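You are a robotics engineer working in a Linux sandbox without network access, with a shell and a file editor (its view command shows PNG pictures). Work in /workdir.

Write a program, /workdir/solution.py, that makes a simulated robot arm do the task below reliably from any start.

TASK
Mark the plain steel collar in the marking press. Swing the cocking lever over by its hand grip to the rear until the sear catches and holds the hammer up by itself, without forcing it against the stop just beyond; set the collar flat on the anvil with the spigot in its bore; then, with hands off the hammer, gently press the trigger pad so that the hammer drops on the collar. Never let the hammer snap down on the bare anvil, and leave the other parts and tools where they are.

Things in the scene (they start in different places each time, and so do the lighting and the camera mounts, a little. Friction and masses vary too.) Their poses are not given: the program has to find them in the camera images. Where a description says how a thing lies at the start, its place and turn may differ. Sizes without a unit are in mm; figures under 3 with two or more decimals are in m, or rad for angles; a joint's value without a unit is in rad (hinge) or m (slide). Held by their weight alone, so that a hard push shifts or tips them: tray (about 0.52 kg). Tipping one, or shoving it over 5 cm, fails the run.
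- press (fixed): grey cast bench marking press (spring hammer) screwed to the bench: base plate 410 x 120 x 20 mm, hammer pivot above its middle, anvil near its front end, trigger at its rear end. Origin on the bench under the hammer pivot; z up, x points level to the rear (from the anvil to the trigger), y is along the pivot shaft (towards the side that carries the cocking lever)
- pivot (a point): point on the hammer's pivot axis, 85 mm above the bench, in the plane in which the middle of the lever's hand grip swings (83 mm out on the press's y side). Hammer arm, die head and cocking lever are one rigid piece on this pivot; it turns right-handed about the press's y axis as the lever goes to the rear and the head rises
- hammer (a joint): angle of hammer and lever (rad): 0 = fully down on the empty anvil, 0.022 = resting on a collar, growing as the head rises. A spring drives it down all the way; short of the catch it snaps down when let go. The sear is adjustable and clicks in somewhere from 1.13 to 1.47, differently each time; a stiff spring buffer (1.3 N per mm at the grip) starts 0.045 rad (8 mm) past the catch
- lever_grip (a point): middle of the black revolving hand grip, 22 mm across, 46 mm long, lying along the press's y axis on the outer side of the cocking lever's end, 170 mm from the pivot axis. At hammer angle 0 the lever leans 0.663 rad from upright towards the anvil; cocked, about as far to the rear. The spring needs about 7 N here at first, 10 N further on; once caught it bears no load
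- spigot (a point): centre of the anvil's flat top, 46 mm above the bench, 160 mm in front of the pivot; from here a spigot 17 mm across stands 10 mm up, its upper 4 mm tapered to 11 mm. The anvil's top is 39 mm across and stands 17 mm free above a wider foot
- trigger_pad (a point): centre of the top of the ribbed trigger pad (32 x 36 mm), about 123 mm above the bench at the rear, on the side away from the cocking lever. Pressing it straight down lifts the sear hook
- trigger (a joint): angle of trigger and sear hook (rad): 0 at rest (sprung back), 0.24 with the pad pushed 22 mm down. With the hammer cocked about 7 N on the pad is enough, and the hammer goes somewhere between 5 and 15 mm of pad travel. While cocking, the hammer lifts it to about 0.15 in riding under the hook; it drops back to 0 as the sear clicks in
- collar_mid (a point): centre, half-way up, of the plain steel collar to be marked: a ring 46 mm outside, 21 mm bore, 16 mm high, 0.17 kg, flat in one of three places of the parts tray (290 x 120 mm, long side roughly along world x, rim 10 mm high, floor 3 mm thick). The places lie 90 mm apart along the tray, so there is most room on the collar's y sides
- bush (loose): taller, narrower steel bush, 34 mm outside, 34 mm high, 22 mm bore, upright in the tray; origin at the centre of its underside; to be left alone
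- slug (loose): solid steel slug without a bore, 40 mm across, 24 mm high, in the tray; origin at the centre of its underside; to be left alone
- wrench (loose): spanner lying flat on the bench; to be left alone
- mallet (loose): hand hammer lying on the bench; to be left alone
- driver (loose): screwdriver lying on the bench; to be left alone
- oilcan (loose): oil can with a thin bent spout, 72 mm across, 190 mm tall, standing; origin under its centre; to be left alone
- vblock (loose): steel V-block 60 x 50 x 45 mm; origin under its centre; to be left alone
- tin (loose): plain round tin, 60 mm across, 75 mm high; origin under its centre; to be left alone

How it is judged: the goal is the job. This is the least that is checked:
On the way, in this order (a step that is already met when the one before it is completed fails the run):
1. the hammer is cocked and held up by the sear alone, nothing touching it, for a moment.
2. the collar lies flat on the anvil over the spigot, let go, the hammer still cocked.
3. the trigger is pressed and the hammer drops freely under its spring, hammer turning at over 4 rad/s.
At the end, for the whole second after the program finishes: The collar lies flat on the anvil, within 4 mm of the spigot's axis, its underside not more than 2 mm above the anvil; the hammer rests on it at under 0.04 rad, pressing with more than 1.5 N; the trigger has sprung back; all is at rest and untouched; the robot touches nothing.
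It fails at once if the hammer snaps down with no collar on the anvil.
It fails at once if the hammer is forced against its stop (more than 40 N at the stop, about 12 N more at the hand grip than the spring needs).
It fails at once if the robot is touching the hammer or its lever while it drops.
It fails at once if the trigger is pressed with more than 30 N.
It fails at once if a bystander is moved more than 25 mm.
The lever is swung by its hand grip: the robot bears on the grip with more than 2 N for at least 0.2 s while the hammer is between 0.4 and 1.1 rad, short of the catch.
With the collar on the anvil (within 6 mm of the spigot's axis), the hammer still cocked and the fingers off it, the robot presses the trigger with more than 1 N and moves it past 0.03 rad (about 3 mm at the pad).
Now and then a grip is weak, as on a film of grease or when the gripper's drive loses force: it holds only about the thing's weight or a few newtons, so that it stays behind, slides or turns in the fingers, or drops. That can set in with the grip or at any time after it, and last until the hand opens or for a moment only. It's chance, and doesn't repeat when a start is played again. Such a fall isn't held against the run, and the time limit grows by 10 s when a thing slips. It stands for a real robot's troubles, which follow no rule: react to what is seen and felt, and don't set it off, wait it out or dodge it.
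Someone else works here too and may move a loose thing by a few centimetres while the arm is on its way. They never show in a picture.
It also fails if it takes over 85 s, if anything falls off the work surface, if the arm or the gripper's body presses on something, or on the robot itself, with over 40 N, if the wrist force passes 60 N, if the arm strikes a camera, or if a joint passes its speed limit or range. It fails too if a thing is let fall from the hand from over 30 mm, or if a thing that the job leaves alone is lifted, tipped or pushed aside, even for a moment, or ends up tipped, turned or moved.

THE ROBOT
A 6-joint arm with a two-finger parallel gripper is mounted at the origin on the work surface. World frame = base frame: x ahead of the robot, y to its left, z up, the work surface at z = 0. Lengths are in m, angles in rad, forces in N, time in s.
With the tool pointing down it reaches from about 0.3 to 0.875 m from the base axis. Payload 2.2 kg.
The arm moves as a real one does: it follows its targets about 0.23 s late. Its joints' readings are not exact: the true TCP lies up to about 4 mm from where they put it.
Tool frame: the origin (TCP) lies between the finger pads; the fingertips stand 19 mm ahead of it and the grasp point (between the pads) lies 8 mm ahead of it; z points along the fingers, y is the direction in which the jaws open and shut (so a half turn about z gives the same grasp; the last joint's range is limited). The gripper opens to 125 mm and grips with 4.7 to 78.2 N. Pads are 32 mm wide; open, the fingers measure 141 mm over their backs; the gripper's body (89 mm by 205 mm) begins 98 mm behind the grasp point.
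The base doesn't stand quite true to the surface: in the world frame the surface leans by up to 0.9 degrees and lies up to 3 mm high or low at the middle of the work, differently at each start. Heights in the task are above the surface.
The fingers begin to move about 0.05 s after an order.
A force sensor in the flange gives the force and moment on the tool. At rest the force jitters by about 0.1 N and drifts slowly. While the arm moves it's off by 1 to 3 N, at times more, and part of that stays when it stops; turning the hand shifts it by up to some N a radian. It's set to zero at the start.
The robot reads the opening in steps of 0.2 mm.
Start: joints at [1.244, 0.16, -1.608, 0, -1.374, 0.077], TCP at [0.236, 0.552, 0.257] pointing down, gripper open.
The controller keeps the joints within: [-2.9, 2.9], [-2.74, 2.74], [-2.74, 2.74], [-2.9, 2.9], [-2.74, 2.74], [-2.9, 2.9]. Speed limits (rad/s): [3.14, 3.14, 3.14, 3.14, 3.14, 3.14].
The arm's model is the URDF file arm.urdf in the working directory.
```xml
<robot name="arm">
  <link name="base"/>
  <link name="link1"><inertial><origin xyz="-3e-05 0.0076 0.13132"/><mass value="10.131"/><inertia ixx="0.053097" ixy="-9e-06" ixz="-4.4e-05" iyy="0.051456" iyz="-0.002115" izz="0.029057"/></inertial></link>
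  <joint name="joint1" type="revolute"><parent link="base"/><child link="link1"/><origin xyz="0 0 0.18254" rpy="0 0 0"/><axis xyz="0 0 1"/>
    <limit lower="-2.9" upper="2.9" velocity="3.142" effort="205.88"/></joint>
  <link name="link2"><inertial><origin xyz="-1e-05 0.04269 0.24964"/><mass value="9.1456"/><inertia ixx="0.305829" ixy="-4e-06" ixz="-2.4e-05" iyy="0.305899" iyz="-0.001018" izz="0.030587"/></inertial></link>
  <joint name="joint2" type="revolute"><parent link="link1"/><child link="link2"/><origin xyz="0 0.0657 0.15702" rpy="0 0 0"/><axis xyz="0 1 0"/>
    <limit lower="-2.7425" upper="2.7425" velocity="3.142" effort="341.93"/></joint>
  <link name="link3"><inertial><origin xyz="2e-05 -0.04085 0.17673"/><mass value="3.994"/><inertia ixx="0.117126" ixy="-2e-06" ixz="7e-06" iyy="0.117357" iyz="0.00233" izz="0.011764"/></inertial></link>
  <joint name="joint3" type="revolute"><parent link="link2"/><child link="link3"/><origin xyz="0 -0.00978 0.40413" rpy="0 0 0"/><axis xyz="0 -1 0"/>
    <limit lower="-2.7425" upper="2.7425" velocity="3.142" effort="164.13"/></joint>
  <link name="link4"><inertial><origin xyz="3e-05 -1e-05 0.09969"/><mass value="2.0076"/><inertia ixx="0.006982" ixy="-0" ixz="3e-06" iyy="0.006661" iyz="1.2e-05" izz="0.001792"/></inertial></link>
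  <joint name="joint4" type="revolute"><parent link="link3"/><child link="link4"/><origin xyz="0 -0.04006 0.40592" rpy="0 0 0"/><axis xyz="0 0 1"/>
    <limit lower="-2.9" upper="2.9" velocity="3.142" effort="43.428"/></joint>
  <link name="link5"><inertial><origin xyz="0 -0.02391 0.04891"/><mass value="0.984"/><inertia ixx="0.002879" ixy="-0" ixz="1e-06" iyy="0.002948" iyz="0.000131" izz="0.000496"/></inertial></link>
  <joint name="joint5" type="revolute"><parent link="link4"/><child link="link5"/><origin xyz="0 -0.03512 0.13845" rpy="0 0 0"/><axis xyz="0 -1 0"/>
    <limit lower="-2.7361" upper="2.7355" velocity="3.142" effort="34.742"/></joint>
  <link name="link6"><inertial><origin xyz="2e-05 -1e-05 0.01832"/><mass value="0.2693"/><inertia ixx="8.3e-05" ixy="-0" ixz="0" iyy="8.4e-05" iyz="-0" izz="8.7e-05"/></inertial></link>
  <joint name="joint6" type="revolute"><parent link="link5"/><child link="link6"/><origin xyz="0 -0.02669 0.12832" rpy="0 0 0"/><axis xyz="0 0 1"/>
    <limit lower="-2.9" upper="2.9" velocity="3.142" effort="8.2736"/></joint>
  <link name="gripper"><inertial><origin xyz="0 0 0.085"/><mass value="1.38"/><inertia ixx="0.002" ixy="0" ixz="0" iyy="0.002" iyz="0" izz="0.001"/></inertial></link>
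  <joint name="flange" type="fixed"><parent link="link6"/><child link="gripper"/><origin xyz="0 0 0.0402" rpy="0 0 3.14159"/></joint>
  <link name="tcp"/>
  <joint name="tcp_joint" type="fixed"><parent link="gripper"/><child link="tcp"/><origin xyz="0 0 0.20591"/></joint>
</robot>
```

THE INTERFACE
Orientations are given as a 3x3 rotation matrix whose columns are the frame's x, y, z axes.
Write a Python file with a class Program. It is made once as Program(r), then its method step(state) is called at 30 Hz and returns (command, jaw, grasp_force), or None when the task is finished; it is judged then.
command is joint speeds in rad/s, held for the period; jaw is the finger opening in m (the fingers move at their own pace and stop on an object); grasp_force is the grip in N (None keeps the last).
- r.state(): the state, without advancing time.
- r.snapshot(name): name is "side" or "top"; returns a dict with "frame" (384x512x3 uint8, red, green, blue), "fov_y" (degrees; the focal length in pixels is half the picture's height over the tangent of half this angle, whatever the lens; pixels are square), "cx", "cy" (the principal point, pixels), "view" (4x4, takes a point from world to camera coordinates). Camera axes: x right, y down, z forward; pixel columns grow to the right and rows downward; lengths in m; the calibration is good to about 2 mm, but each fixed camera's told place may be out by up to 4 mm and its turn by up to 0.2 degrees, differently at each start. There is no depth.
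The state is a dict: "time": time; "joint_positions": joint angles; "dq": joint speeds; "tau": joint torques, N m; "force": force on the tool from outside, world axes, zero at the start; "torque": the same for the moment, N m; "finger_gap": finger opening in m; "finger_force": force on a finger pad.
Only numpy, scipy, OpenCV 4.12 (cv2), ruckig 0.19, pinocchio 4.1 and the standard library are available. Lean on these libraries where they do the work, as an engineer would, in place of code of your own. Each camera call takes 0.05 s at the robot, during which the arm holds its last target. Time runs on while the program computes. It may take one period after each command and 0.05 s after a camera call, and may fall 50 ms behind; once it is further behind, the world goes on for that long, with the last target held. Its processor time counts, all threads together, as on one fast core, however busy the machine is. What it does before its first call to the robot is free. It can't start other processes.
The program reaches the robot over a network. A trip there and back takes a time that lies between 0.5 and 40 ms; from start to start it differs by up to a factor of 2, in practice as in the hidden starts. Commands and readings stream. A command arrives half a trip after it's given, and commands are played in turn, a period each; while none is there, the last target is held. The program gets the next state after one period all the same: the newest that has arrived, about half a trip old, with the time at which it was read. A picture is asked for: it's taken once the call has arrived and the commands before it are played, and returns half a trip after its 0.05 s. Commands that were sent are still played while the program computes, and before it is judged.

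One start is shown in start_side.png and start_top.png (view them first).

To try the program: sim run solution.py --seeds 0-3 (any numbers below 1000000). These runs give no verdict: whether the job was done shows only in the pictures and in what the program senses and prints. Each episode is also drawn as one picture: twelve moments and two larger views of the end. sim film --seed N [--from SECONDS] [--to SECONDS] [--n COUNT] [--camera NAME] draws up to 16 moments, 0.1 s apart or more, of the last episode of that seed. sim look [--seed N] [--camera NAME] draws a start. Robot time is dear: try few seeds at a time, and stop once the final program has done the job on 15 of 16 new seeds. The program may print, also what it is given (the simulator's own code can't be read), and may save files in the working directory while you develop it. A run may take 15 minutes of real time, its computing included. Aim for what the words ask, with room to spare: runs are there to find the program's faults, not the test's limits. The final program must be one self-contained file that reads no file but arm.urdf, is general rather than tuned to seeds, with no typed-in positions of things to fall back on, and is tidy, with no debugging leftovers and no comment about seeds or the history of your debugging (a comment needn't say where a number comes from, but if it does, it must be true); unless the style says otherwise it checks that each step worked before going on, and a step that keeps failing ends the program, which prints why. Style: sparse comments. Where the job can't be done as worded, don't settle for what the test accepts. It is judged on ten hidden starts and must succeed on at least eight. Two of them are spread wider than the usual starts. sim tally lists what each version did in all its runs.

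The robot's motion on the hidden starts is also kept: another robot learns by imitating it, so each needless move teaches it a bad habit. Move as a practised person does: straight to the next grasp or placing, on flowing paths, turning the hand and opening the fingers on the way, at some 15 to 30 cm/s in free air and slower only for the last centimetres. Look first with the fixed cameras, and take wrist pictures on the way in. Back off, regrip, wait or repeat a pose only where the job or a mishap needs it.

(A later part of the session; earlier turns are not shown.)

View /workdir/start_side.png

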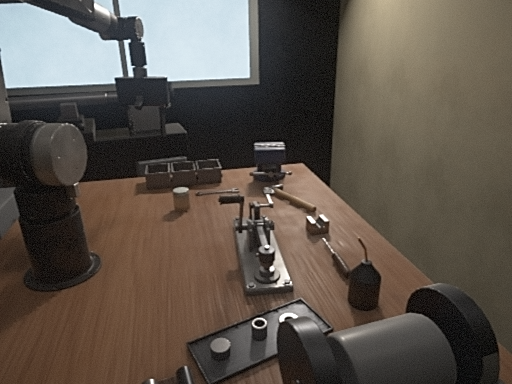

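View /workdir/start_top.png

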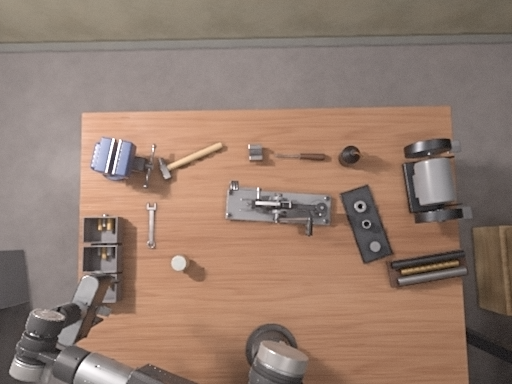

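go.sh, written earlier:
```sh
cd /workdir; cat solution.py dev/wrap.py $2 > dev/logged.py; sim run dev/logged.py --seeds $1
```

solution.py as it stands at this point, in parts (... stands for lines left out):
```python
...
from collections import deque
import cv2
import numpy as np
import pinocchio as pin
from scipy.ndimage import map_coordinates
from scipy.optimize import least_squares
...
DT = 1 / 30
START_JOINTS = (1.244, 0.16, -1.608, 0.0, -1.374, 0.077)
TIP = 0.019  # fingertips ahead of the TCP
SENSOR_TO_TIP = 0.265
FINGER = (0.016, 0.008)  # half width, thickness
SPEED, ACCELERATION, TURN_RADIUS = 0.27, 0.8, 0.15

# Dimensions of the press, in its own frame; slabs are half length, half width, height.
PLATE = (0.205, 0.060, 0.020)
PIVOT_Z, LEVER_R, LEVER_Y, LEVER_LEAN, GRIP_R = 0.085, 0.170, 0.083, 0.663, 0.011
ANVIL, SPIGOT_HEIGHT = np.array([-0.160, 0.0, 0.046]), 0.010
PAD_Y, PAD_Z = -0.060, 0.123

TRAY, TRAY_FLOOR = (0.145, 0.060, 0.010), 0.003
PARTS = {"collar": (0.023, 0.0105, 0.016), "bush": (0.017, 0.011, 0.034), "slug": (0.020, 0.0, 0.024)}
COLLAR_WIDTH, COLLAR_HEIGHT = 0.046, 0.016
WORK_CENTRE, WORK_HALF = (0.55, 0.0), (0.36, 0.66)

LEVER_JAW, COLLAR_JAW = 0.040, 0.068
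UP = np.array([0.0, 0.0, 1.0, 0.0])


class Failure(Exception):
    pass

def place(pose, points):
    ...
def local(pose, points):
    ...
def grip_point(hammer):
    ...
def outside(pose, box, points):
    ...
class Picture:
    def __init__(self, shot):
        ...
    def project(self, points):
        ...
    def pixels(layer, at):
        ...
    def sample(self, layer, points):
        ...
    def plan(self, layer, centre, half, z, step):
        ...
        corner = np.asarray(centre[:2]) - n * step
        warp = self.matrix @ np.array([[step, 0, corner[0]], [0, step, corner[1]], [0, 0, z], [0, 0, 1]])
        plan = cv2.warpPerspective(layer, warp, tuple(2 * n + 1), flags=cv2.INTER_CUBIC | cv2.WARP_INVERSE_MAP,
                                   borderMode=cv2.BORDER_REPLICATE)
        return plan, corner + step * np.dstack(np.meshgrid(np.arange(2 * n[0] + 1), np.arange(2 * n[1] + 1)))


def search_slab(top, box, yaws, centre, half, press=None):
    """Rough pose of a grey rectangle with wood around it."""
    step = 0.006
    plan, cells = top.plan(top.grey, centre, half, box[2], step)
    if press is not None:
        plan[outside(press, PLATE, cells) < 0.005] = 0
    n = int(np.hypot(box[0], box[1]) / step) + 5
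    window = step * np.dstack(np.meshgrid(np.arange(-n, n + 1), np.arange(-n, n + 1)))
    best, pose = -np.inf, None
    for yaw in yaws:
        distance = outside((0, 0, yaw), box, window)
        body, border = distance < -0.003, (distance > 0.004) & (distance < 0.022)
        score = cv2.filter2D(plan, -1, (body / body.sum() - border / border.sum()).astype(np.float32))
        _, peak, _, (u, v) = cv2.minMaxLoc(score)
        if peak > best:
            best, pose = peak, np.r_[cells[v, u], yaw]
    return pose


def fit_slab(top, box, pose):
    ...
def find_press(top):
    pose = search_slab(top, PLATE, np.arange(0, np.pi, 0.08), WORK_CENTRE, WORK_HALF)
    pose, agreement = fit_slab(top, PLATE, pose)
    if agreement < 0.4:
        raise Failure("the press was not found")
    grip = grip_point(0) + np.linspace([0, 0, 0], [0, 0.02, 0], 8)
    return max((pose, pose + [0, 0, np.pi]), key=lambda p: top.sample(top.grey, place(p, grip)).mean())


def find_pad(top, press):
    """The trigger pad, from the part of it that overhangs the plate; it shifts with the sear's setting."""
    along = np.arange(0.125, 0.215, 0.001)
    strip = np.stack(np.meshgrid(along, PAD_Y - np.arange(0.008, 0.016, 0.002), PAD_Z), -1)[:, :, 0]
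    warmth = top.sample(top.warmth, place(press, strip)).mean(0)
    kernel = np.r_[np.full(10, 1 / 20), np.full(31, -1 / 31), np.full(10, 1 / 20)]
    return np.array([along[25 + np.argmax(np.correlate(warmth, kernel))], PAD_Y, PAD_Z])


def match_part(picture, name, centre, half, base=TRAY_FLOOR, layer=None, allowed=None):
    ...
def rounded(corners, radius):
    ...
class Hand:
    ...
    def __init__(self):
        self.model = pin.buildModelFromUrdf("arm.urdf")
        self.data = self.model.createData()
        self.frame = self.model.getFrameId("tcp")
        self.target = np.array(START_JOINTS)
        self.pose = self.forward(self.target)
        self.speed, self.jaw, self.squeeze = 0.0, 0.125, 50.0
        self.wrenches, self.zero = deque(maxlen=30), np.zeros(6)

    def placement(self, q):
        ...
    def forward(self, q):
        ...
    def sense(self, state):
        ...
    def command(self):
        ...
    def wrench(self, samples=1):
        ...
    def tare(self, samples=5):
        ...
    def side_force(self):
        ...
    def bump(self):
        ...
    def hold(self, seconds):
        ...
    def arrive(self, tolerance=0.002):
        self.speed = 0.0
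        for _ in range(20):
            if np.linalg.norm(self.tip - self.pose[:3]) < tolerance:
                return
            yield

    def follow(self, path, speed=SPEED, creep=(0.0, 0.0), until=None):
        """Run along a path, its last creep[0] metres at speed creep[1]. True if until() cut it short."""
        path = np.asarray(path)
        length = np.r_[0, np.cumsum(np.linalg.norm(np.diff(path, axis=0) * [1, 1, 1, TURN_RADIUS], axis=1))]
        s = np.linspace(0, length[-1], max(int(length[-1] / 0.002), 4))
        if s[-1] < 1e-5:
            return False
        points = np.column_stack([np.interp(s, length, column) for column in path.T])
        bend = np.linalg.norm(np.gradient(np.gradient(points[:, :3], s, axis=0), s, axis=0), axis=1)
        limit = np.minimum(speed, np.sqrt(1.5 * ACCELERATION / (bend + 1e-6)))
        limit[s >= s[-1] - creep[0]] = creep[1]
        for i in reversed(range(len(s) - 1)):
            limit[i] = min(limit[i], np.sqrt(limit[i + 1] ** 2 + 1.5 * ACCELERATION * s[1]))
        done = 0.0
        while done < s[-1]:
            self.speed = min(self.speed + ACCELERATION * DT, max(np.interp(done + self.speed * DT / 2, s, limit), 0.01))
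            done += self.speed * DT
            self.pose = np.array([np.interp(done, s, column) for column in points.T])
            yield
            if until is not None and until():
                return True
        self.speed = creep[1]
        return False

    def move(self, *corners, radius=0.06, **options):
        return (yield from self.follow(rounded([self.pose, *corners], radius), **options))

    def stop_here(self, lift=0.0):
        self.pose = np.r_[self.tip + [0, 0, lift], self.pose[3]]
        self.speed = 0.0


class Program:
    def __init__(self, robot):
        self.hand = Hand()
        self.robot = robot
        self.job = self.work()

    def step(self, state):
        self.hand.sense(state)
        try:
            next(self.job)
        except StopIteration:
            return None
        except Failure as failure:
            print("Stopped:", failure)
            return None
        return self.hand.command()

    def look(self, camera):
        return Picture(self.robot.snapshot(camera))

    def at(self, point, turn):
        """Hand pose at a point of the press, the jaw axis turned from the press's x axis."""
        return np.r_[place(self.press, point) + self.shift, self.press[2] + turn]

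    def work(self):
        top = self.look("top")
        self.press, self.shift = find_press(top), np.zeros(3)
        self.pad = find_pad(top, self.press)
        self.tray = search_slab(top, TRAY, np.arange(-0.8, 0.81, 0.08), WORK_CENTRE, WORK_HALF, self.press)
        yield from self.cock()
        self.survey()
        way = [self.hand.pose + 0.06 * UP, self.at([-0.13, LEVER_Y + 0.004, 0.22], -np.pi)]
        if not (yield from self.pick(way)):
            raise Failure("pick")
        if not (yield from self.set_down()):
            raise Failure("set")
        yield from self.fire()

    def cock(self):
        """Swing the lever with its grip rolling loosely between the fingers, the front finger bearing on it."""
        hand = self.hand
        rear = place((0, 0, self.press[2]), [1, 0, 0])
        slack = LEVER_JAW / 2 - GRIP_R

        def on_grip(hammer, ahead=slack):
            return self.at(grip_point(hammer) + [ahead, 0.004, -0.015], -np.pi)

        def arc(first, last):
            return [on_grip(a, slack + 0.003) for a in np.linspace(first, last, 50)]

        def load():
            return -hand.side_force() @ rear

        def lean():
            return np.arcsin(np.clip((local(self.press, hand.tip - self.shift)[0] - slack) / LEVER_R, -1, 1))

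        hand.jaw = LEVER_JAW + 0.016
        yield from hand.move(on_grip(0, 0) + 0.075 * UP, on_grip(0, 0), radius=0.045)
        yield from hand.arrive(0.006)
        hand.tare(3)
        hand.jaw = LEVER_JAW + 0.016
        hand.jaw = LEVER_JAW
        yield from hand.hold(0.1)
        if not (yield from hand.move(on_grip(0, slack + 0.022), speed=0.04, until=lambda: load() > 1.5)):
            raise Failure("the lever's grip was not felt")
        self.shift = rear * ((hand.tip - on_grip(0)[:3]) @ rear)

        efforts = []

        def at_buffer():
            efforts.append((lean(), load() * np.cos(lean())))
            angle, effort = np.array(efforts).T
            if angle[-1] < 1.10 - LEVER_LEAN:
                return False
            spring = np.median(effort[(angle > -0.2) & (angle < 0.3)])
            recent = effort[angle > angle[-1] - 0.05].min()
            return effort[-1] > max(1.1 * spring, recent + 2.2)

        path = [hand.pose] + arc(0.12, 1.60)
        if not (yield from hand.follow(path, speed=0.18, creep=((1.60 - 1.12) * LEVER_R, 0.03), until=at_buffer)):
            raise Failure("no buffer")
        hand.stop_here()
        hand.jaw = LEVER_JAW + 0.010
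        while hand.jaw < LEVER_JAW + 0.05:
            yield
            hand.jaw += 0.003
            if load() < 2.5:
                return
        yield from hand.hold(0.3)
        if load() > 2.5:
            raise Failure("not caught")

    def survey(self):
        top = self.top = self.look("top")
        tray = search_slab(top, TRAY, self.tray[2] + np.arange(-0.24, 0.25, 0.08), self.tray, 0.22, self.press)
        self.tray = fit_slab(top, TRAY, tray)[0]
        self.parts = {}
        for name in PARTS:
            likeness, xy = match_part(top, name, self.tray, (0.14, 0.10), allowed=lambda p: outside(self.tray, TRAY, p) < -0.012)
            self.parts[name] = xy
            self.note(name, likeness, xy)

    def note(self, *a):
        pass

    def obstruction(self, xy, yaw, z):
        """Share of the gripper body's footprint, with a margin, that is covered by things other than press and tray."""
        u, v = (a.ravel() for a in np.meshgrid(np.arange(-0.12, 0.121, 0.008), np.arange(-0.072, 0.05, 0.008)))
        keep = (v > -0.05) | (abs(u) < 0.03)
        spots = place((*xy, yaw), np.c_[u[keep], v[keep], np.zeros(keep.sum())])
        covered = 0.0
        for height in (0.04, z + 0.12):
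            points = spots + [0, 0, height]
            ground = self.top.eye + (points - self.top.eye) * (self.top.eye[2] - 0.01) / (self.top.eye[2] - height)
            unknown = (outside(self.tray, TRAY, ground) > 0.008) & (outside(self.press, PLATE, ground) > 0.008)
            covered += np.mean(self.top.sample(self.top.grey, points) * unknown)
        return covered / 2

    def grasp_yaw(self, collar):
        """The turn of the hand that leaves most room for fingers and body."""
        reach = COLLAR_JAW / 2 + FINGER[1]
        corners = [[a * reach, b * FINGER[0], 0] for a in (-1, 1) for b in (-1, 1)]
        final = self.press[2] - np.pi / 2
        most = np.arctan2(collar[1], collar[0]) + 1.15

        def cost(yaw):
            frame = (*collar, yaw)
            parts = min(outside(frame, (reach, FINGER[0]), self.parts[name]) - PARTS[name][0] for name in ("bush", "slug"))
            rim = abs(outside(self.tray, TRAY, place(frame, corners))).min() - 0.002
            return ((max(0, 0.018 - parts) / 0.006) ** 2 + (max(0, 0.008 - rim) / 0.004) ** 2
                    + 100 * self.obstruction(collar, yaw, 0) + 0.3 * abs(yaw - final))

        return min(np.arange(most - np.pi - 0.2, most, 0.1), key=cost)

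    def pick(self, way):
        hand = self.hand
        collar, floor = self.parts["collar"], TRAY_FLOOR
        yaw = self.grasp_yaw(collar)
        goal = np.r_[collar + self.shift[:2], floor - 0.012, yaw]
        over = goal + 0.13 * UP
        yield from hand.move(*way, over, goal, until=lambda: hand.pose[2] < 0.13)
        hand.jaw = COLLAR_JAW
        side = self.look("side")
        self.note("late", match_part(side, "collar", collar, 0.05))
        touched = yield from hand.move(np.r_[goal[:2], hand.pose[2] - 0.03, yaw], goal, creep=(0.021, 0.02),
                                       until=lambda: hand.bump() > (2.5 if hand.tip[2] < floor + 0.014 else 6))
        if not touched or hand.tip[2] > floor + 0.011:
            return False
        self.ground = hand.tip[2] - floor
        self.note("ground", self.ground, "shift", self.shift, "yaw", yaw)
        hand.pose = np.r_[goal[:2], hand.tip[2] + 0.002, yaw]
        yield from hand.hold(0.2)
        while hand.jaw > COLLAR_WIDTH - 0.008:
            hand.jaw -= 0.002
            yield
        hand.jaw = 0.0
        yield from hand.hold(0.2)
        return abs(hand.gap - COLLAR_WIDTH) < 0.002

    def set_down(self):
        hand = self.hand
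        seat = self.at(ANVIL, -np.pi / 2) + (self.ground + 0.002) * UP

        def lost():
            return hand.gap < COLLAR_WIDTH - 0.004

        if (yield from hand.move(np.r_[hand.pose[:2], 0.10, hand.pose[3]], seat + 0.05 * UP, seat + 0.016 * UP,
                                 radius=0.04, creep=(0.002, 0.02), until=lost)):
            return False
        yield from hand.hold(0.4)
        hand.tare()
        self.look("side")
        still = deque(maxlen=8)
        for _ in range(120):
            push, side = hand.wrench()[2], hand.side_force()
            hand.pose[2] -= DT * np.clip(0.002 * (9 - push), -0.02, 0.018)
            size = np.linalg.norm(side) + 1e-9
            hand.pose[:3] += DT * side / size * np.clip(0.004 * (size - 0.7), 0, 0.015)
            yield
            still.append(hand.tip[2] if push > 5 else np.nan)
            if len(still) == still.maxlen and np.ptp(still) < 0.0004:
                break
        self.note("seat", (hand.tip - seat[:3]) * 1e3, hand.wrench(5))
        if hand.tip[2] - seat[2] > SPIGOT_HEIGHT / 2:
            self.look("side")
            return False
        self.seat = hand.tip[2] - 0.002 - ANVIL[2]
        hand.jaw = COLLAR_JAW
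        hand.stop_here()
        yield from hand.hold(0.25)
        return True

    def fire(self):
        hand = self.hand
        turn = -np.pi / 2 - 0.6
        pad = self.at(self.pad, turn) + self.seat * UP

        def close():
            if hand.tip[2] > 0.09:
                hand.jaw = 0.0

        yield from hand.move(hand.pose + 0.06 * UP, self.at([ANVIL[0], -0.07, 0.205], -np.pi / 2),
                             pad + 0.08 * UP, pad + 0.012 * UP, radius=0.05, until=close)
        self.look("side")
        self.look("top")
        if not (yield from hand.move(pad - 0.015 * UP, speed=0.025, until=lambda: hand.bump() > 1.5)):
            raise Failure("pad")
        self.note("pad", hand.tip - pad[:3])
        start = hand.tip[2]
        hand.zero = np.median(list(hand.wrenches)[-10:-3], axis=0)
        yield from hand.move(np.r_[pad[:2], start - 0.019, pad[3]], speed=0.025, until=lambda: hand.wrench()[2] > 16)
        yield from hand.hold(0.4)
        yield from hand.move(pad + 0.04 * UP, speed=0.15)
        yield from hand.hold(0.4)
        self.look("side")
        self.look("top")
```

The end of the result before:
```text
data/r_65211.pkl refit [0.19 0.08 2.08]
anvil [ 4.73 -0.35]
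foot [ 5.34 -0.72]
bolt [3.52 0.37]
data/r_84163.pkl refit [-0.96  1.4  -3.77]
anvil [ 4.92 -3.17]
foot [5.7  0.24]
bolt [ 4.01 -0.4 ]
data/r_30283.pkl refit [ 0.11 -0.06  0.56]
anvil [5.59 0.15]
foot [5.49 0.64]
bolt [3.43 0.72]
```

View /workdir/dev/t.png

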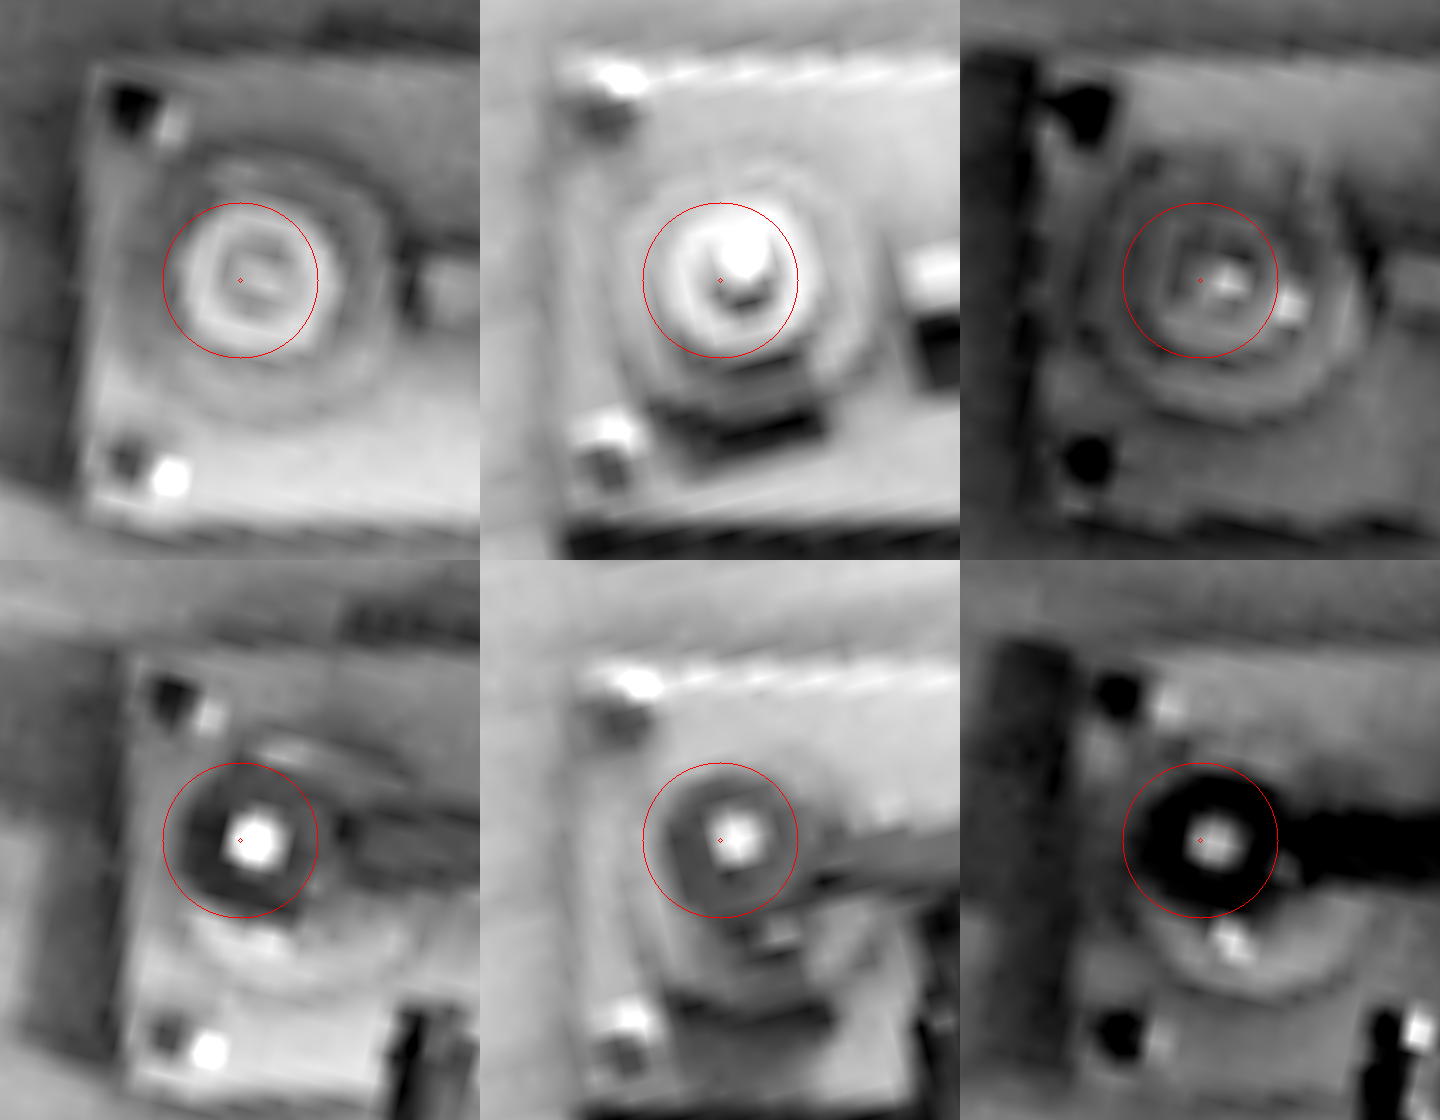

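```bash
cd /workdir; python3 - <<'E'
s=open('solution.py').read()
s=s[:s.index('class Program:')]
s=s.replace('''PLATE = (0.205, 0.060, 0.020)
''','''PLATE, PLATE_MIDDLE = (0.205, 0.060, 0.020), (-0.005, 0.0, 0.0)
''')
s=s.replace('''PAD_Y, PAD_Z = -0.060, 0.123
''','''PAD_Y, PAD_Z = -0.060, 0.123
RAISED_HEAD = np.array([[-0.09, 0, 0], [-0.05, 0, 0], [-0.01, 0, 0]])
''')
s=s.replace("LEVER_JAW, COLLAR_JAW = 0.040, 0.068","LEVER_JAW, COLLAR_JAW, HOVER = 0.030, 0.068, 0.11\nALONG, ACROSS = -np.pi, -np.pi / 2  # jaw axis against the press; ACROSS keeps the gripper's side stub off the hammer")
s=s.replace("half, press=None)","half, plate=None)").replace("""    if press is not None:
        plan[outside(press, PLATE""","""    if plate is not None:
        plan[outside(plate, PLATE""")
s=s.replace('''    pose = search_slab(top, PLATE, np.arange(0, np.pi, 0.08), WORK_CENTRE, WORK_HALF)
    pose, agreement = fit_slab(top, PLATE, pose)
''','''    """Poses of the press's base plate and of its own frame."""
    plate = search_slab(top, PLATE, np.arange(0, np.pi, 0.08), WORK_CENTRE, WORK_HALF)
    plate, agreement = fit_slab(top, PLATE, plate)
''').replace('''    return max((pose, pose + [0, 0, np.pi]), key=lambda p: top.sample(top.grey, place(p, grip)).mean())
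''','''    ends = [np.r_[place(p, np.negative(PLATE_MIDDLE))[:2], p[2]] for p in (plate, plate + [0, 0, np.pi])]
    return plate, max(ends, key=lambda p: top.sample(top.grey, place(p, grip)).mean())
''').replace("np.arange(0.125, 0.215, 0.001)","np.arange(0.115, 0.215, 0.001)")
s=s.replace('''creep=(0.0, 0.0), until=None):
        """Run along a path, its last creep[0] metres at speed creep[1]. True if until() cut it short."""''','''slow=((0.0, 0.0),), until=None):
        """Run along a path; slow holds (distance from the end, speed) pairs. True if until() cut it short."""''')
s=s.replace('''        limit[s >= s[-1] - creep[0]] = creep[1]
''','''        for distance, most in slow:
            limit[s >= s[-1] - distance] = most
''').replace("self.speed = creep[1]","self.speed = limit[-1]").replace("0.125, 50.0","0.125, 65.0")
s=s.replace('''    def stop_here(self, lift=0.0):
        self.pose = np.r_[self.tip + [0, 0, lift], self.pose[3]]
''','''    def stop_here(self):
        self.pose = np.r_[self.tip, self.pose[3]]
''')
s+='''class Program:
    def __init__(self, robot):
        self.hand = Hand()
        self.robot = robot
        self.shift, self.doubt = np.zeros(2), 0.004 ** 2 * np.eye(2)  # top camera's x, y to the arm's; covariance
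        self.ground = None  # the bench's height as the arm feels it
        self.job = self.work()

    def step(self, state):
        self.hand.sense(state)
        try:
            next(self.job)
        except StopIteration:
            return None
        except Failure as failure:
            print("Stopped:", failure)
            return None
        return self.hand.command()

    def note(self, *a):
        pass

    def look(self, camera):
        return Picture(self.robot.snapshot(camera))

    def at(self, point, turn):
        """Hand pose at a point of the press, the jaw axis turned from the press's x axis."""
        return np.r_[place(self.press, point) + [*self.shift, 0], self.press[2] + turn]

    def learn_shift(self, direction, error, spread):
        """Take in that a thing was felt `error` further along a direction than expected."""
        gain = self.doubt @ direction / (direction @ self.doubt @ direction + spread ** 2)
        self.shift = self.shift + gain * error
        self.doubt = self.doubt - np.outer(gain, direction @ self.doubt) + 0.001 ** 2 * np.eye(2)
        return gain * error

    def work(self):
        top, side = self.look("top"), self.look("side")
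        self.plate, self.press = find_press(top)
        self.pad = find_pad(top, self.press)
        self.tray = search_slab(top, TRAY, np.arange(-0.8, 0.81, 0.08), WORK_CENTRE, WORK_HALF, self.plate)
        self.survey(top)
        self.compare_cameras(side)

        yield from self.cock()
        self.bare = self.look("top")
        self.survey(self.bare)
        way = [self.hand.pose + 0.06 * UP, self.at([-0.13, LEVER_Y + 0.007, 0.22], ALONG)]
        for _ in range(4):
            if (yield from self.pick(way)) and (yield from self.set_down()):
                yield from self.go_to_trigger()
                if self.collar_seated():
                    break
            way = yield from self.look_again()
        else:
            raise Failure("the collar could not be set on the anvil")
        yield from self.fire()

    def survey(self, top):
        """Find the tray and its parts, and the collar if it has come to lie elsewhere."""
        self.top = top
        tray = search_slab(top, TRAY, self.tray[2] + np.arange(-0.24, 0.25, 0.08), self.tray, 0.22, self.plate)
        self.tray = fit_slab(top, TRAY, tray)[0]
        found = {name: match_part(top, name, self.tray, (0.14, 0.11), allowed=lambda p: outside(self.tray, TRAY, p) < -0.008)
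                 for name in PARTS}
        self.note(found)
        self.parts, self.base = {name: xy for name, (_, xy) in found.items()}, TRAY_FLOOR
        likeness, collar = found["collar"]
        if likeness < 0.7 or np.linalg.norm(collar - self.parts["slug"]) < 0.02 or np.linalg.norm(collar - self.parts["bush"]) < 0.02:
            self.parts["collar"], self.base = self.find_stray(top)

    def find_stray(self, top):
        """The collar on the bench, the plate or the anvil, where the picture has changed since cocking."""
        if self.ground is None:
            raise Failure("the collar was not found in the tray")
        anvil = place(self.press, ANVIL)[:2]
        change = abs(top.light - self.bare.light) + abs(top.warmth - self.bare.warmth)
        change = cv2.blur(change, (9, 9))
        surfaces = ((0.0, top.grey, lambda p: (outside(self.plate, PLATE, p) > 0) & (outside(self.tray, TRAY, p) > -0.008)),
                    (PLATE[2], top.light, lambda p: (outside(self.plate, PLATE, p) < 0) & (np.linalg.norm(p - anvil, axis=-1) > 0.025)),
                    (ANVIL[2], top.light, lambda p: np.linalg.norm(p - anvil, axis=-1) < 0.025))
        found = []
        for base, layer, region in surfaces:
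            def allowed(p):
                return region(p) & (top.sample(change, np.insert(p, 2, base + COLLAR_HEIGHT, axis=-1)) > 10)

            found.append((*match_part(top, "collar", (anvil + self.tray[:2]) / 2, 0.25, base, layer, allowed), base))
        self.note("stray", found)
        likeness, xy, base = max(found, key=lambda f: f[0])
        if likeness < 0.5:
            raise Failure("the collar is lost from sight")
        return xy, base

    def compare_cameras(self, side):
        """Note which parts the side camera sees, and how far its view of them is off the top camera's."""
        seen = {name: match_part(side, name, xy, (0.015, 0.028)) for name, xy in self.parts.items()}
        offsets = {name: xy - self.parts[name] for name, (likeness, xy) in seen.items() if likeness > 0.72}
        self.note("side", {n: (round(v[0], 2), v[1] - self.parts[n]) for n, v in seen.items()})
        self.side_offsets = offsets

    def cock(self):
        """Swing the lever with its grip rolling loosely between the fingers, the front finger bearing on it."""
        hand = self.hand
        rear = place((0, 0, self.press[2]), [1, 0, 0])

        def on_grip(hammer, ahead):
            return self.at(grip_point(hammer) + [ahead, 0.007, -0.015], ALONG)

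        def arc(first, last):
            give = 0.003  # of the arm under the spring's load
            return [hand.pose] + [on_grip(a, LEVER_JAW / 2 - GRIP_R + give) for a in np.linspace(first, last, 50)]

        def load():
            return -hand.side_force() @ rear

        def grip_x():
            return local(self.press, hand.tip[:2] - self.shift)[0] - hand.gap / 2 + GRIP_R

        def hammer():
            return LEVER_LEAN + np.arcsin(np.clip(grip_x() / LEVER_R, -1, 1))

        hand.jaw = 0.066
        yield from hand.move(on_grip(0, 0.007) + 0.08 * UP, on_grip(0, 0.007), radius=0.045)
        yield from hand.arrive(0.010)
        hand.tare(2)
        for _ in range(40):
            if hand.jaw > LEVER_JAW:
                hand.jaw = max(hand.jaw - 0.003, LEVER_JAW)
            else:
                hand.pose[:3] += 0.03 * DT * rear
            yield
            if load() > 1.5:
                break
        else:
            raise Failure("the lever's grip was not felt")
        self.note("lever", grip_x() - grip_point(0)[0], hand.gap)
        self.learn_shift(rear[:2], grip_x() - grip_point(0)[0], 0.001)

        efforts = []

        def at_buffer():
            hand.jaw = max(hand.jaw - 0.003, LEVER_JAW)
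            efforts.append((hammer(), load() * np.cos(hammer() - LEVER_LEAN)))
            angle, effort = np.array(efforts).T
            if angle[-1] < max(1.10, angle.max() - 0.005):
                return False
            spring = np.median(effort[(angle > 0.4) & (angle < 1.0)])
            return effort[-1] > max(1.1 * spring, effort[angle > angle[-1] - 0.05].min() + 2.2)

        first, last = 0.12, 1.62
        for _ in range(4):
            yield from hand.follow(arc(first, last), speed=0.18, slow=[((last - 1.11) * LEVER_R, 0.033)], until=at_buffer)
            first = min(hammer() + 0.02, last)
            self.note("buffer", first, efforts[-1], np.median([e for a, e in efforts]))
            hand.stop_here()
            for tick in range(22):  # the front finger eases the lever down onto the sear
                hand.jaw = LEVER_JAW + min(0.010 + 0.003 * tick, 0.05)
                yield
                if load() < 2.5:
                    hand.jaw += 0.008
                    return
            efforts[:] = [e for e in efforts if e[0] < 1.0 or e[0] > first - 0.07]
            while hand.gap > LEVER_JAW + 0.002 and hand.jaw > LEVER_JAW:
                hand.jaw = max(hand.jaw - 0.002, LEVER_JAW)
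                yield
        yield from hand.follow(arc(first, -0.08), speed=0.1, slow=[(0.04, 0.03)])
        raise Failure("the sear does not catch; the hammer has been let down")

    def obstruction(self, xy, yaw, z):
        """Share of the gripper body's footprint, with a margin, that is covered by things other than press and tray."""
        top = self.top
        u, v = (a.ravel() for a in np.meshgrid(np.arange(-0.12, 0.121, 0.008), np.arange(-0.072, 0.05, 0.008)))
        body = (v > -0.05) | (abs(u) < 0.03)
        spots = place((*xy, yaw), np.c_[u, v, 0 * u][body])
        points = np.vstack([spots + [0, 0, 0.04], spots + [0, 0, z + 0.12]])
        below = top.eye + (points - top.eye) * (top.eye[2] - 0.01) / (top.eye[2] - points[:, 2:])
        unknown = (outside(self.tray, TRAY, below) > 0.008) & (outside(self.plate, PLATE, below) > 0.008)
        return np.mean(top.sample(top.grey, points) * unknown)

    def grasp_yaw(self):
        """The turn of the hand that leaves room for fingers and body, and little turning afterwards."""
        collar, fingers = self.parts["collar"], (COLLAR_JAW / 2 + FINGER[1], FINGER[0])
        corners = [[a * fingers[0], b * fingers[1], 0] for a in (-1, 1) for b in (-1, 1)]
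        posts = [(self.parts[name], PARTS[name][0]) for name in ("bush", "slug")]
        if self.base < ANVIL[2]:
            posts.append((place(self.press, ANVIL), 0.02))

        def cost(yaw):
            frame = (*collar, yaw)
            tips = place(frame, corners)
            room = min(outside(frame, fingers, xy) - radius for xy, radius in posts)
            if self.base == TRAY_FLOOR:
                edge = -outside(self.tray, TRAY, tips).max() - 0.002
            else:
                edge = min(outside(self.tray, TRAY, tips).min(), outside(self.plate, PLATE, tips).min() + 5 * self.base)
            head = outside(frame, (0.103, 0.031), place(self.press, RAISED_HEAD)).min()
            return ((max(0, 0.020 - room) / 0.005) ** 2 + (max(0, 0.008 - edge) / 0.004) ** 2 + (max(0, 0.04 - head) / 0.003) ** 2
                    + 100 * self.obstruction(collar, yaw, self.base) + 0.3 * abs(yaw - self.press[2] - ACROSS))

        most = np.arctan2(collar[1], collar[0]) + 1.2  # end of the last joint's range
        return min(np.arange(most - np.pi - 0.3, most, 0.12), key=cost)

    def glance(self):
        """A last look on the way down: True if the collar is seen; its place and its neighbours' are brought up to date."""
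        if self.base != TRAY_FLOOR:
            return False
        for camera in ("side", "top"):
            offsets = self.side_offsets if camera == "side" else dict.fromkeys(PARTS, np.zeros(2))
            if "collar" not in offsets:
                continue
            picture = self.look(camera)
            seen = {name: match_part(picture, name, self.parts[name] + offset, 0.045) for name, offset in offsets.items()}
            self.note("glance", camera, {n: (round(v[0], 2), v[1] - offsets[n] - self.parts[n]) for n, v in seen.items()})
            if seen["collar"][0] > 0.78:
                for name, (likeness, xy) in seen.items():
                    if likeness > 0.78 and np.linalg.norm(xy - offsets[name] - self.parts[name]) > 0.003:
                        self.parts[name] = xy - offsets[name]
                return True
        return False

    def pick(self, way):
        hand = self.hand
        low = self.base + (-0.015 if self.ground is None else self.ground - 0.003 * (self.base < ANVIL[2]))
        floor = self.base + (self.ground or 0.0)
        yaw, planned = self.grasp_yaw(), dict(self.parts)

        def over(z):
            return np.r_[self.parts["collar"] + self.shift, z, yaw]

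        def open_on_the_way():
            if hand.tip[2] < 0.2 or hand.jaw < COLLAR_JAW:
                hand.jaw = COLLAR_JAW
            return hand.pose[2] < self.base + HOVER

        yield from hand.move(*way, over(self.base + HOVER + 0.02), over(low), until=open_on_the_way)
        seen = self.glance()
        if any(np.linalg.norm(self.parts[name] - planned[name]) > 0.008 for name in PARTS):
            yaw = self.grasp_yaw()
            yield from hand.move(over(self.base + HOVER - 0.01))
        slow = [(floor + 0.045 - low, 0.15 if seen else 0.05), (floor + 0.008 - low, 0.022)]
        touched = yield from hand.move(over(hand.pose[2] - 0.025), over(low), slow=slow, radius=0.025,
                                       until=lambda: hand.bump() > (2.5 if hand.tip[2] < floor + 0.014 else 5))
        if touched and hand.tip[2] > floor + 0.009:
            hand.stop_here()
            return False
        if not touched:
            yield from hand.arrive(0.001)
        rest = hand.tip[2]
        if self.ground is None:
            self.ground = rest - self.base
        hand.pose = over(rest + (0.007 if touched else 0.002))
        yield from hand.hold(0.1)
        hand.pose = over(rest + 0.002)
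        yield from self.close_on_collar()
        self.overhang = hand.tip[2] - rest  # of the collar below the fingertips
        self.note("ground", self.ground, "yaw", yaw - self.press[2] - ACROSS, "shift", self.shift, "in hand", self.in_hand, hand.gap)
        return abs(hand.gap - COLLAR_WIDTH) < 0.003

    def close_on_collar(self):
        """Close slowly: the gap at which one finger first meets the collar tells how far off the hand is."""
        hand = self.hand
        axis = np.array([np.cos(hand.pose[3]), np.sin(hand.pose[3])])
        felt = []
        for _ in range(30):
            hand.jaw = max(hand.jaw - 0.002, 0.0)
            yield
            felt.append((hand.gap, hand.pad_force, hand.side_force()[:2] @ axis))
            if hand.gap < COLLAR_WIDTH + 0.0005:
                break
        hand.jaw = 0.0
        yield from hand.hold(0.15)
        gap, force, side = np.array(felt).T
        free = np.flatnonzero(force < 0.02)
        self.in_hand = 0.0
        if len(free) and abs(hand.gap - COLLAR_WIDTH) < 0.003:
            met = next((i for i in range(free[0], len(gap)) if force[i] > 0.1), len(gap) - 1)
            pushed = np.sum((side[met:] - side[max(met - 1, 0)])[gap[met:] > COLLAR_WIDTH + 0.0005])
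            error = np.sign(pushed) * max(gap[met] + 0.001 - COLLAR_WIDTH, 0) / 2
            self.note("touch", error, pushed)
            if abs(error) < 0.010:
                self.in_hand = self.learn_shift(axis, error, 0.001) @ [-axis[1], axis[0]]

    def dropped(self):
        return self.hand.gap < COLLAR_WIDTH - 0.004

    def set_down(self):
        hand = self.hand
        seat = self.at(ANVIL - [self.in_hand, 0, 0], ACROSS) + (self.ground + self.overhang) * UP
        lift = np.r_[hand.pose[:2], 0.10, hand.pose[3]]
        if (yield from hand.move(lift, seat + 0.055 * UP, seat + 0.014 * UP, radius=0.04,
                                 slow=[(0.012, 0.05), (0.003, 0.02)], until=self.dropped)):
            return False
        yield from hand.arrive(0.004)
        hand.tare(3)
        yield from self.press_in(seat[2])
        self.note("seat", (hand.tip - seat[:3]) * 1e3, hand.wrench(5))
        if hand.tip[2] > seat[2] + 0.0045 and not self.dropped():
            if not (yield from self.feel_for_spigot(seat[2])):
                raise Failure("the collar does not go over the spigot")
            self.note("seat", (hand.tip - seat[:3]) * 1e3, hand.wrench(5))
        if self.dropped():
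            return False
        self.level = np.clip(hand.tip[2] - seat[2], -0.003, 0.003) + self.ground
        hand.jaw = COLLAR_JAW
        hand.stop_here()
        yield from hand.hold(0.1)
        return True

    def bear_down(self):
        self.hand.pose[2] -= DT * np.clip(0.003 * (6 - self.hand.wrench()[2]), -0.02, 0.018)

    def press_in(self, seat):
        """Lower the collar under a light push, giving way sideways to the spigot's taper, until it stands still."""
        hand = self.hand
        heights = deque(maxlen=8)
        for _ in range(120):
            self.bear_down()
            side = hand.side_force()
            size = np.linalg.norm(side) + 1e-9
            hand.pose[:3] += DT * side / size * np.clip(0.004 * (size - 0.7), 0, 0.015)
            yield
            heights.append(hand.tip[2] if hand.wrench()[2] > 3 else np.nan)
            enough = 3 if hand.tip[2] < seat + 0.0045 else 8
            if len(heights) >= enough and np.ptp(list(heights)[-enough:]) < 0.00005 * enough:
                return
            if hand.tip[2] < seat - 0.008 or self.dropped():
                return

    def feel_for_spigot(self, seat):
        """Slide the collar towards where it bears, then round, until it sinks or its bore stops it."""
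        hand = self.hand
        w = hand.wrench(6)
        arm = SENSOR_TO_TIP + self.overhang
        bearing = np.arctan2(w[3] - arm * w[1], -w[4] - arm * w[0])
        turn = np.linspace(0, 4 * np.pi, 200)
        radius = np.interp(turn, [0, 2 * np.pi, 4 * np.pi], [0.006, 0.008, 0.014])
        route = deque(hand.pose[:2] + radius[:, None] * np.c_[np.cos(bearing + turn), np.sin(bearing + turn)])
        start = level = hand.tip[2]
        self.note("search", bearing - self.press[2])
        while route and not self.dropped():
            self.bear_down()
            ahead = route[0] - hand.pose[:2]
            distance = np.linalg.norm(ahead)
            hand.pose[:2] += ahead * min(1, 0.014 * DT / (distance + 1e-9))
            if distance < 0.001:
                route.popleft()
            yield
            blocked = np.linalg.norm(hand.side_force()) > 4 + 0.7 * hand.wrench()[2]
            if blocked or hand.tip[2] < level - 0.0015:
                hand.pose[:2] = hand.tip[:2]
                yield from self.press_in(seat)
                level = hand.tip[2]
                if level < max(seat + 0.0045, start - 0.005) or (blocked and level < seat + 0.008):
                    return True
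        return self.dropped()

    def look_again(self):
        """Draw the hand out of the top camera's view and find the collar anew; gives the way back."""
        hand = self.hand
        hand.jaw = COLLAR_JAW
        hand.speed = 0.0
        yield from hand.hold(0.2)
        if local(self.press, hand.pose)[0] > 0:
            self.survey(self.look("top"))
            return [np.r_[hand.pose[:2], 0.21, hand.pose[3]], self.at([-0.2, -0.075, 0.21], ACROSS)]
        gate = self.at([-0.17, 0.13, 0.21], ALONG)
        yield from hand.move(np.r_[hand.pose[:2], 0.20, hand.pose[3]], gate, self.at([0.0, 0.17, 0.22], ALONG))
        yield from hand.arrive(0.02)
        self.survey(self.look("top"))
        return [gate]

    def go_to_trigger(self):
        hand = self.hand

        def close_on_the_way():
            if hand.tip[2] > 0.09:
                hand.jaw = 0.0

        self.pad_pose = self.at(self.pad, ACROSS - 0.6) + self.level * UP  # turned clear of the cocked lever
        yield from hand.move(hand.pose + 0.06 * UP, self.at([ANVIL[0], -0.07, 0.205], ACROSS), self.pad_pose + 0.08 * UP,
                             self.pad_pose + 0.014 * UP, radius=0.05, slow=[(0.002, 0.025)], until=close_on_the_way)

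    def collar_seated(self):
        top = self.look("top")
        anvil = place(self.press, ANVIL)[:2]
        likeness, xy = match_part(top, "collar", anvil, 0.02, ANVIL[2])
        self.note("seated", likeness, local(self.press, xy) - ANVIL[:2], match_part(self.bare, "collar", anvil, 0.02, ANVIL[2])[0])
        return True

    def fire(self):
        hand, pad = self.hand, self.pad_pose
        grip = place(self.press, grip_point(0.022) + np.linspace([0, 0.005, 0], [0, 0.02, 0], 6))
        for _ in range(2):
            if (yield from hand.move(pad - 0.015 * UP, speed=0.025, until=lambda: hand.bump() > 1.5)):
                hand.zero = np.median(list(hand.wrenches)[-10:-3], axis=0)
                self.note("pad", hand.tip - pad[:3], self.pad)
                pushes = []

                def gone():
                    pushes.append(hand.wrench()[2])
                    return pushes[-1] < max(pushes) - 3 or pushes[-1] > 16

                end = np.r_[pad[:2], hand.tip[2] - 0.026, pad[3]]
                yield from hand.move(end, speed=0.025, until=gone)
                self.note("fired", hand.tip - pad[:3], max(pushes), pushes[-1])
            hand.stop_here()
            yield from hand.move(pad + 0.025 * UP, speed=0.15)
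            yield from hand.arrive(0.003)
            top = self.look("top")
            self.note("down", top.sample(top.grey, grip).mean(), self.bare.sample(self.bare.grey, grip).mean())
            if top.sample(top.grey, grip).mean() > 0.3:
                return
        raise Failure("the trigger does not release the hammer")
'''
open('solution.py','w').write(s)
E
sh dev/go.sh 1-6
```

```text
seed 1: ran (20.18 s, 0.12 s of it while the program computed)
  peaks (forces smoothed over 0.04 s; joint_speed as a share of its limit): {'wrist_N': 15.95, 'joint_speed': 0.46}
  printed:
    0.0 {'collar': (0.9372768402099609, array([ 0.6185, -0.2485])), 'bush': (0.8237183094024658, array([ 0.6955, -0.2345])), 'slug': (0.9645031690597534, array([ 0.5115, -0.2615]))}
    0.0 side {'collar': (0.95, array([ 0.004, -0.017])), 'bush': (0.73, array([ 0.001, -0.019])), 'slug': (0.93, array([ 0.003, -0.014]))}
    3.4 lever -0.00753925204817911 0.050267
    6.0 buffer 1.3060665973549703 (np.float64(1.2860665973549703), np.float64(11.459388527296559)) 9.888843876714738
    6.3 {'collar': (0.9364990592002869, array([ 0.6187, -0.2485])), 'bush': (0.8233876824378967, array([ 0.6957, -0.2345])), 'slug': (0.9623121619224548, array([ 0.5117, -0.2615]))}
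    8.9 glance side {'collar': (0.95, array([-0.001,  0.   ])), 'bush': (0.72, array([0., 0.])), 'slug': (0.93, array([0., 0.]))}
    11.1 touch -0.0011304999999999996 -0.45189164892283706
    11.1 ground -0.0028052969841328443 yaw 0.03186039332989887 shift [ 0.0005 -0.0072] in hand 3.013804975548031e-05 0.04509
    14.3 seat [ 0.6709 -0.2266 -0.3612] [ 0.0128  0.1605  4.5036  0.0713  0.156  -0.0053]
    16.8 seated 0.7966740131378174 [-0.0016 -0.0027] 0.3489265441894531
    17.7 pad [ 0.0004 -0.0002 -0.0009] [ 0.164 -0.06   0.123]
    18.2 fired [ 0.0003  0.0004 -0.0102] 9.44279419249783 3.4468985442649047
    18.8 down 0.8725026 0.0
    data/r_84163.pkl
seed 2: ran (29.17 s, 0.16 s of it while the program computed)
  peaks (forces smoothed over 0.04 s; joint_speed as a share of its limit): {'wrist_N': 18.0, 'joint_speed': 0.37}
  printed:
    0.0 {'collar': (0.9320999979972839, array([ 0.633 , -0.3005])), 'bush': (0.879476010799408, array([ 0.703 , -0.2785])), 'slug': (0.9743362069129944, array([ 0.53  , -0.3205]))}
    0.0 side {'collar': (0.9, array([-0.006, -0.003])), 'bush': (0.85, array([-0.006, -0.003])), 'slug': (0.63, array([-0.004, -0.003]))}
    3.9 lever -0.0032571059562843258 0.041249
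    7.0 buffer 1.3919076965382664 (np.float64(1.3719076965382664), np.float64(11.438306953667995)) 9.74869818396135
    7.2 {'collar': (0.9365010261535645, array([ 0.6341, -0.3014])), 'bush': (0.8797446489334106, array([ 0.7031, -0.2784])), 'slug': (0.9735232591629028, array([ 0.5301, -0.3204]))}
    9.8 glance side {'collar': (0.9, array([0., 0.])), 'bush': (0.83, array([0., 0.]))}
    12.1 touch 0.009063000000000002 0.5577781519918071
    12.1 ground -0.0064426277761137915 yaw -0.31841520726928985 shift [ 0.008  -0.0051] in hand 0.0024557051977454037 0.044254999999999996
    14.7 seat [ 1.7862 -0.9183 11.5731] [-2.3161  1.4583 17.6121  0.364   0.8873  0.0088]
    14.7 search -4.430096782959274
    23.5 seat [-13.188    9.6988   1.9112] [-3.3319  0.1415  6.0865 -0.0415  0.7497 -0.0091]
    26.1 seated 0.6417436599731445 [ 0.0004 -0.002 ] 0.4059387445449829
    26.9 pad [ 0.0004 -0.0001  0.0025] [ 0.168 -0.06   0.123]
    27.2 fired [ 0.0006  0.0004 -0.0048] 6.706945341705961 2.742940783223508
    27.8 down 0.9110721 0.0
    data/r_30283.pkl
seed 3: ran (20.33 s, 0.22 s of it while the program computed)
  peaks (forces smoothed over 0.04 s; joint_speed as a share of its limit): {'wrist_N': 15.19, 'joint_speed': 0.35}
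  printed:
    0.0 {'collar': (0.9393092393875122, array([ 0.5163, -0.2987])), 'bush': (0.8765959143638611, array([ 0.6703, -0.2667])), 'slug': (0.9685487151145935, array([ 0.5873, -0.2857]))}
    0.0 side {'collar': (0.89, array([-0.003, -0.006])), 'bush': (0.73, array([-0.004, -0.004])), 'slug': (0.95, array([-0.003, -0.005]))}
    3.9 lever 0.004134235320701035 0.03006
    6.1 buffer 1.2413616288874936 (np.float64(1.2213616288874936), np.float64(11.514209858035224)) 9.908238147231422
    6.4 {'collar': (0.9485424160957336, array([ 0.5158, -0.2978])), 'bush': (0.8688987493515015, array([ 0.6698, -0.2668])), 'slug': (0.9687286019325256, array([ 0.5868, -0.2858]))}
    8.9 glance side {'collar': (0.9, array([ 0.   , -0.001])), 'bush': (0.73, array([ 0.   , -0.001])), 'slug': (0.96, array([0., 0.]))}
    11.2 touch 0.0 0.0
    11.2 ground -0.006909744077551125 yaw -0.7633314204025989 shift [-0.0001  0.0039] in hand 0.0 0.044254999999999996
    14.6 seat [-1.0861  1.47    1.7844] [-1.9946  0.8809  4.105   0.129   0.444  -0.0084]
    17.1 seated 0.8614775538444519 [-0.    -0.001] 0.3027070164680481
    17.9 pad [ 0.0004 -0.0001  0.0016] [ 0.162 -0.06   0.123]
    18.3 fired [ 0.0006  0.0005 -0.0088] 8.102314384600335 1.7355672696610156
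    19.0 down 0.6771688 0.0
    data/r_72629.pkl
seed 4: ran (21.11 s, 0.18 s of it while the program computed)
  peaks (forces smoothed over 0.04 s; joint_speed as a share of its limit): {'wrist_N': 17.0, 'joint_speed': 0.5}
  printed:
    0.0 {'collar': (0.9412252306938171, array([ 0.5079, -0.2088])), 'bush': (0.8559762835502625, array([ 0.5939, -0.2018])), 'slug': (0.963702380657196, array([ 0.4099, -0.2188]))}
    0.0 side {'collar': (0.61, array([0.003, 0.004])), 'bush': (0.62, array([0.002, 0.003])), 'slug': (0.49, array([0.002, 0.006]))}
    3.8 lever 0.003404142772136229 0.03006
    7.0 buffer 1.4009928299345495 (np.float64(1.3809928299345495), np.float64(11.064007323846496)) 9.813098551407023
    7.2 {'collar': (0.9401483535766602, array([ 0.5075, -0.2093])), 'bush': (0.8641988635063171, array([ 0.5935, -0.2023])), 'slug': (0.9763151407241821, array([ 0.4095, -0.2183]))}
    9.8 glance top {'collar': (0.56, array([-0.041, -0.003])), 'bush': (0.38, array([ 0.009, -0.038])), 'slug': (0.79, array([-0.001, -0.003]))}
    12.2 touch 0.002132499999999999 1.0527035530095938
    12.2 ground 0.002171296484687532 yaw -0.01929971541630704 shift [0.0026 0.0027] in hand 3.4433880848431894e-05 0.044756
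    15.2 seat [ 0.8573 -0.2549 -0.6234] [-1.6627 -0.1544  6.8832  0.0972  0.4527 -0.0021]
    17.8 seated 0.732344388961792 [ 0.0004 -0.002 ] 0.38659632205963135
    18.7 pad [ 0.0004 -0.0002 -0.0028] [ 0.17  -0.06   0.123]
    19.1 fired [ 0.0005  0.0003 -0.0103] 8.28370005235344 3.393015454402408
    19.7 down 0.3706731 0.0
    data/r_52057.pkl
seed 5: ran (19.28 s, 0.15 s of it while the program computed)
  peaks (forces smoothed over 0.04 s; joint_speed as a share of its limit): {'wrist_N': 15.57, 'joint_speed': 0.51}
  printed:
    0.0 {'collar': (0.9391208291053772, array([ 0.5486, -0.19  ])), 'bush': (0.8848515152931213, array([ 0.3676, -0.209 ])), 'slug': (0.9695173501968384, array([ 0.4566, -0.203 ]))}
    0.0 side {'collar': (0.85, array([ 0.   , -0.006])), 'bush': (0.63, array([ 0.   , -0.008])), 'slug': (0.9, array([ 0.001, -0.007]))}
    3.6 lever -0.0014863242841513108 0.038243
    5.8 buffer 1.2251350857321737 (np.float64(1.2051350857321736), np.float64(11.369797311297232)) 9.823672840827689
    6.0 {'collar': (0.934958279132843, array([ 0.5485, -0.1899])), 'bush': (0.8961514234542847, array([ 0.3675, -0.2089])), 'slug': (0.969611406326294, array([ 0.4565, -0.2039]))}
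    8.5 glance side {'collar': (0.84, array([ 0.   , -0.001])), 'slug': (0.9, array([0.   , 0.001]))}
    10.8 touch -0.0011304999999999996 -0.5448204316293713
    10.8 ground -0.006118721941133388 yaw 0.1746288510254983 shift [-0.0012 -0.0013] in hand 0.00016601533890101897 0.04509
    13.6 seat [ 0.6072 -0.21    2.0717] [-1.3946  0.2735  6.2009  0.1245  0.3655  0.0006]
    16.1 seated 0.6787017583847046 [-0.0018 -0.0022] 0.2420395314693451
    16.8 pad [ 0.0005 -0.0002  0.0034] [ 0.16  -0.06   0.123]
    17.3 fired [ 0.0006  0.0004 -0.0066] 10.283063532439277 5.737889247857915
    17.9 down 0.89738494 0.0
    data/r_35492.pkl
seed 6: ran (22.27 s, 0.25 s of it while the program computed)
  peaks (forces smoothed over 0.04 s; joint_speed as a share of its limit): {'wrist_N': 20.93, 'joint_speed': 0.46}
  printed:
    0.0 {'collar': (0.9534503221511841, array([ 0.3489, -0.3825])), 'bush': (0.9014613628387451, array([ 0.5209, -0.4175])), 'slug': (0.9747670888900757, array([ 0.4219, -0.4055]))}
    0.0 side {'collar': (0.96, array([0.001, 0.01 ])), 'bush': (0.27, array([-0.001,  0.008])), 'slug': (0.97, array([0.001, 0.009]))}
    4.2 lever 0.004513096757166643 0.03006
    8.1 buffer 1.5271529743201513 (np.float64(1.5071529743201513), np.float64(11.923917429714496)) 9.744844576483336
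    8.3 {'collar': (0.9494240283966064, array([ 0.349 , -0.3817])), 'bush': (0.9011169075965881, array([ 0.521 , -0.4177])), 'slug': (0.9742251038551331, array([ 0.422 , -0.4057]))}
    11.1 glance side {'collar': (0.96, array([ 0.   , -0.001])), 'slug': (0.97, array([0., 0.]))}
    13.0 touch -0.002132499999999999 -0.882326261516631
    13.0 ground 0.0019242710354833844 yaw -0.2521918896620332 shift [-0.0018  0.0044] in hand -0.000454777051403723 0.04509
    16.6 seat [ 0.7562 -0.4073 -1.3244] [-0.7436  0.2834  4.8079  0.1021  0.2505 -0.0015]
    19.1 seated 0.8320237994194031 [ 0.0021 -0.0009] 0.39929822087287903
    20.0 pad [ 0.0004 -0.0001 -0.001 ] [ 0.175 -0.06   0.123]
    20.3 fired [ 0.0004  0.0004 -0.0065] 7.861977369234876 1.5211147730309853
    20.9 down 0.32781714 0.0
    data/r_30045.pkl
seed 1 drawn, picture: /workdir/pics/film_15_1.png
seed 2 drawn, picture: /workdir/pics/film_15_2.png
seed 3 drawn, picture: /workdir/pics/film_15_3.png
seed 4 drawn, picture: /workdir/pics/film_15_4.png
seed 5 drawn, picture: /workdir/pics/film_15_5.png
seed 6 drawn, picture: /workdir/pics/film_15_6.png
6 run
```

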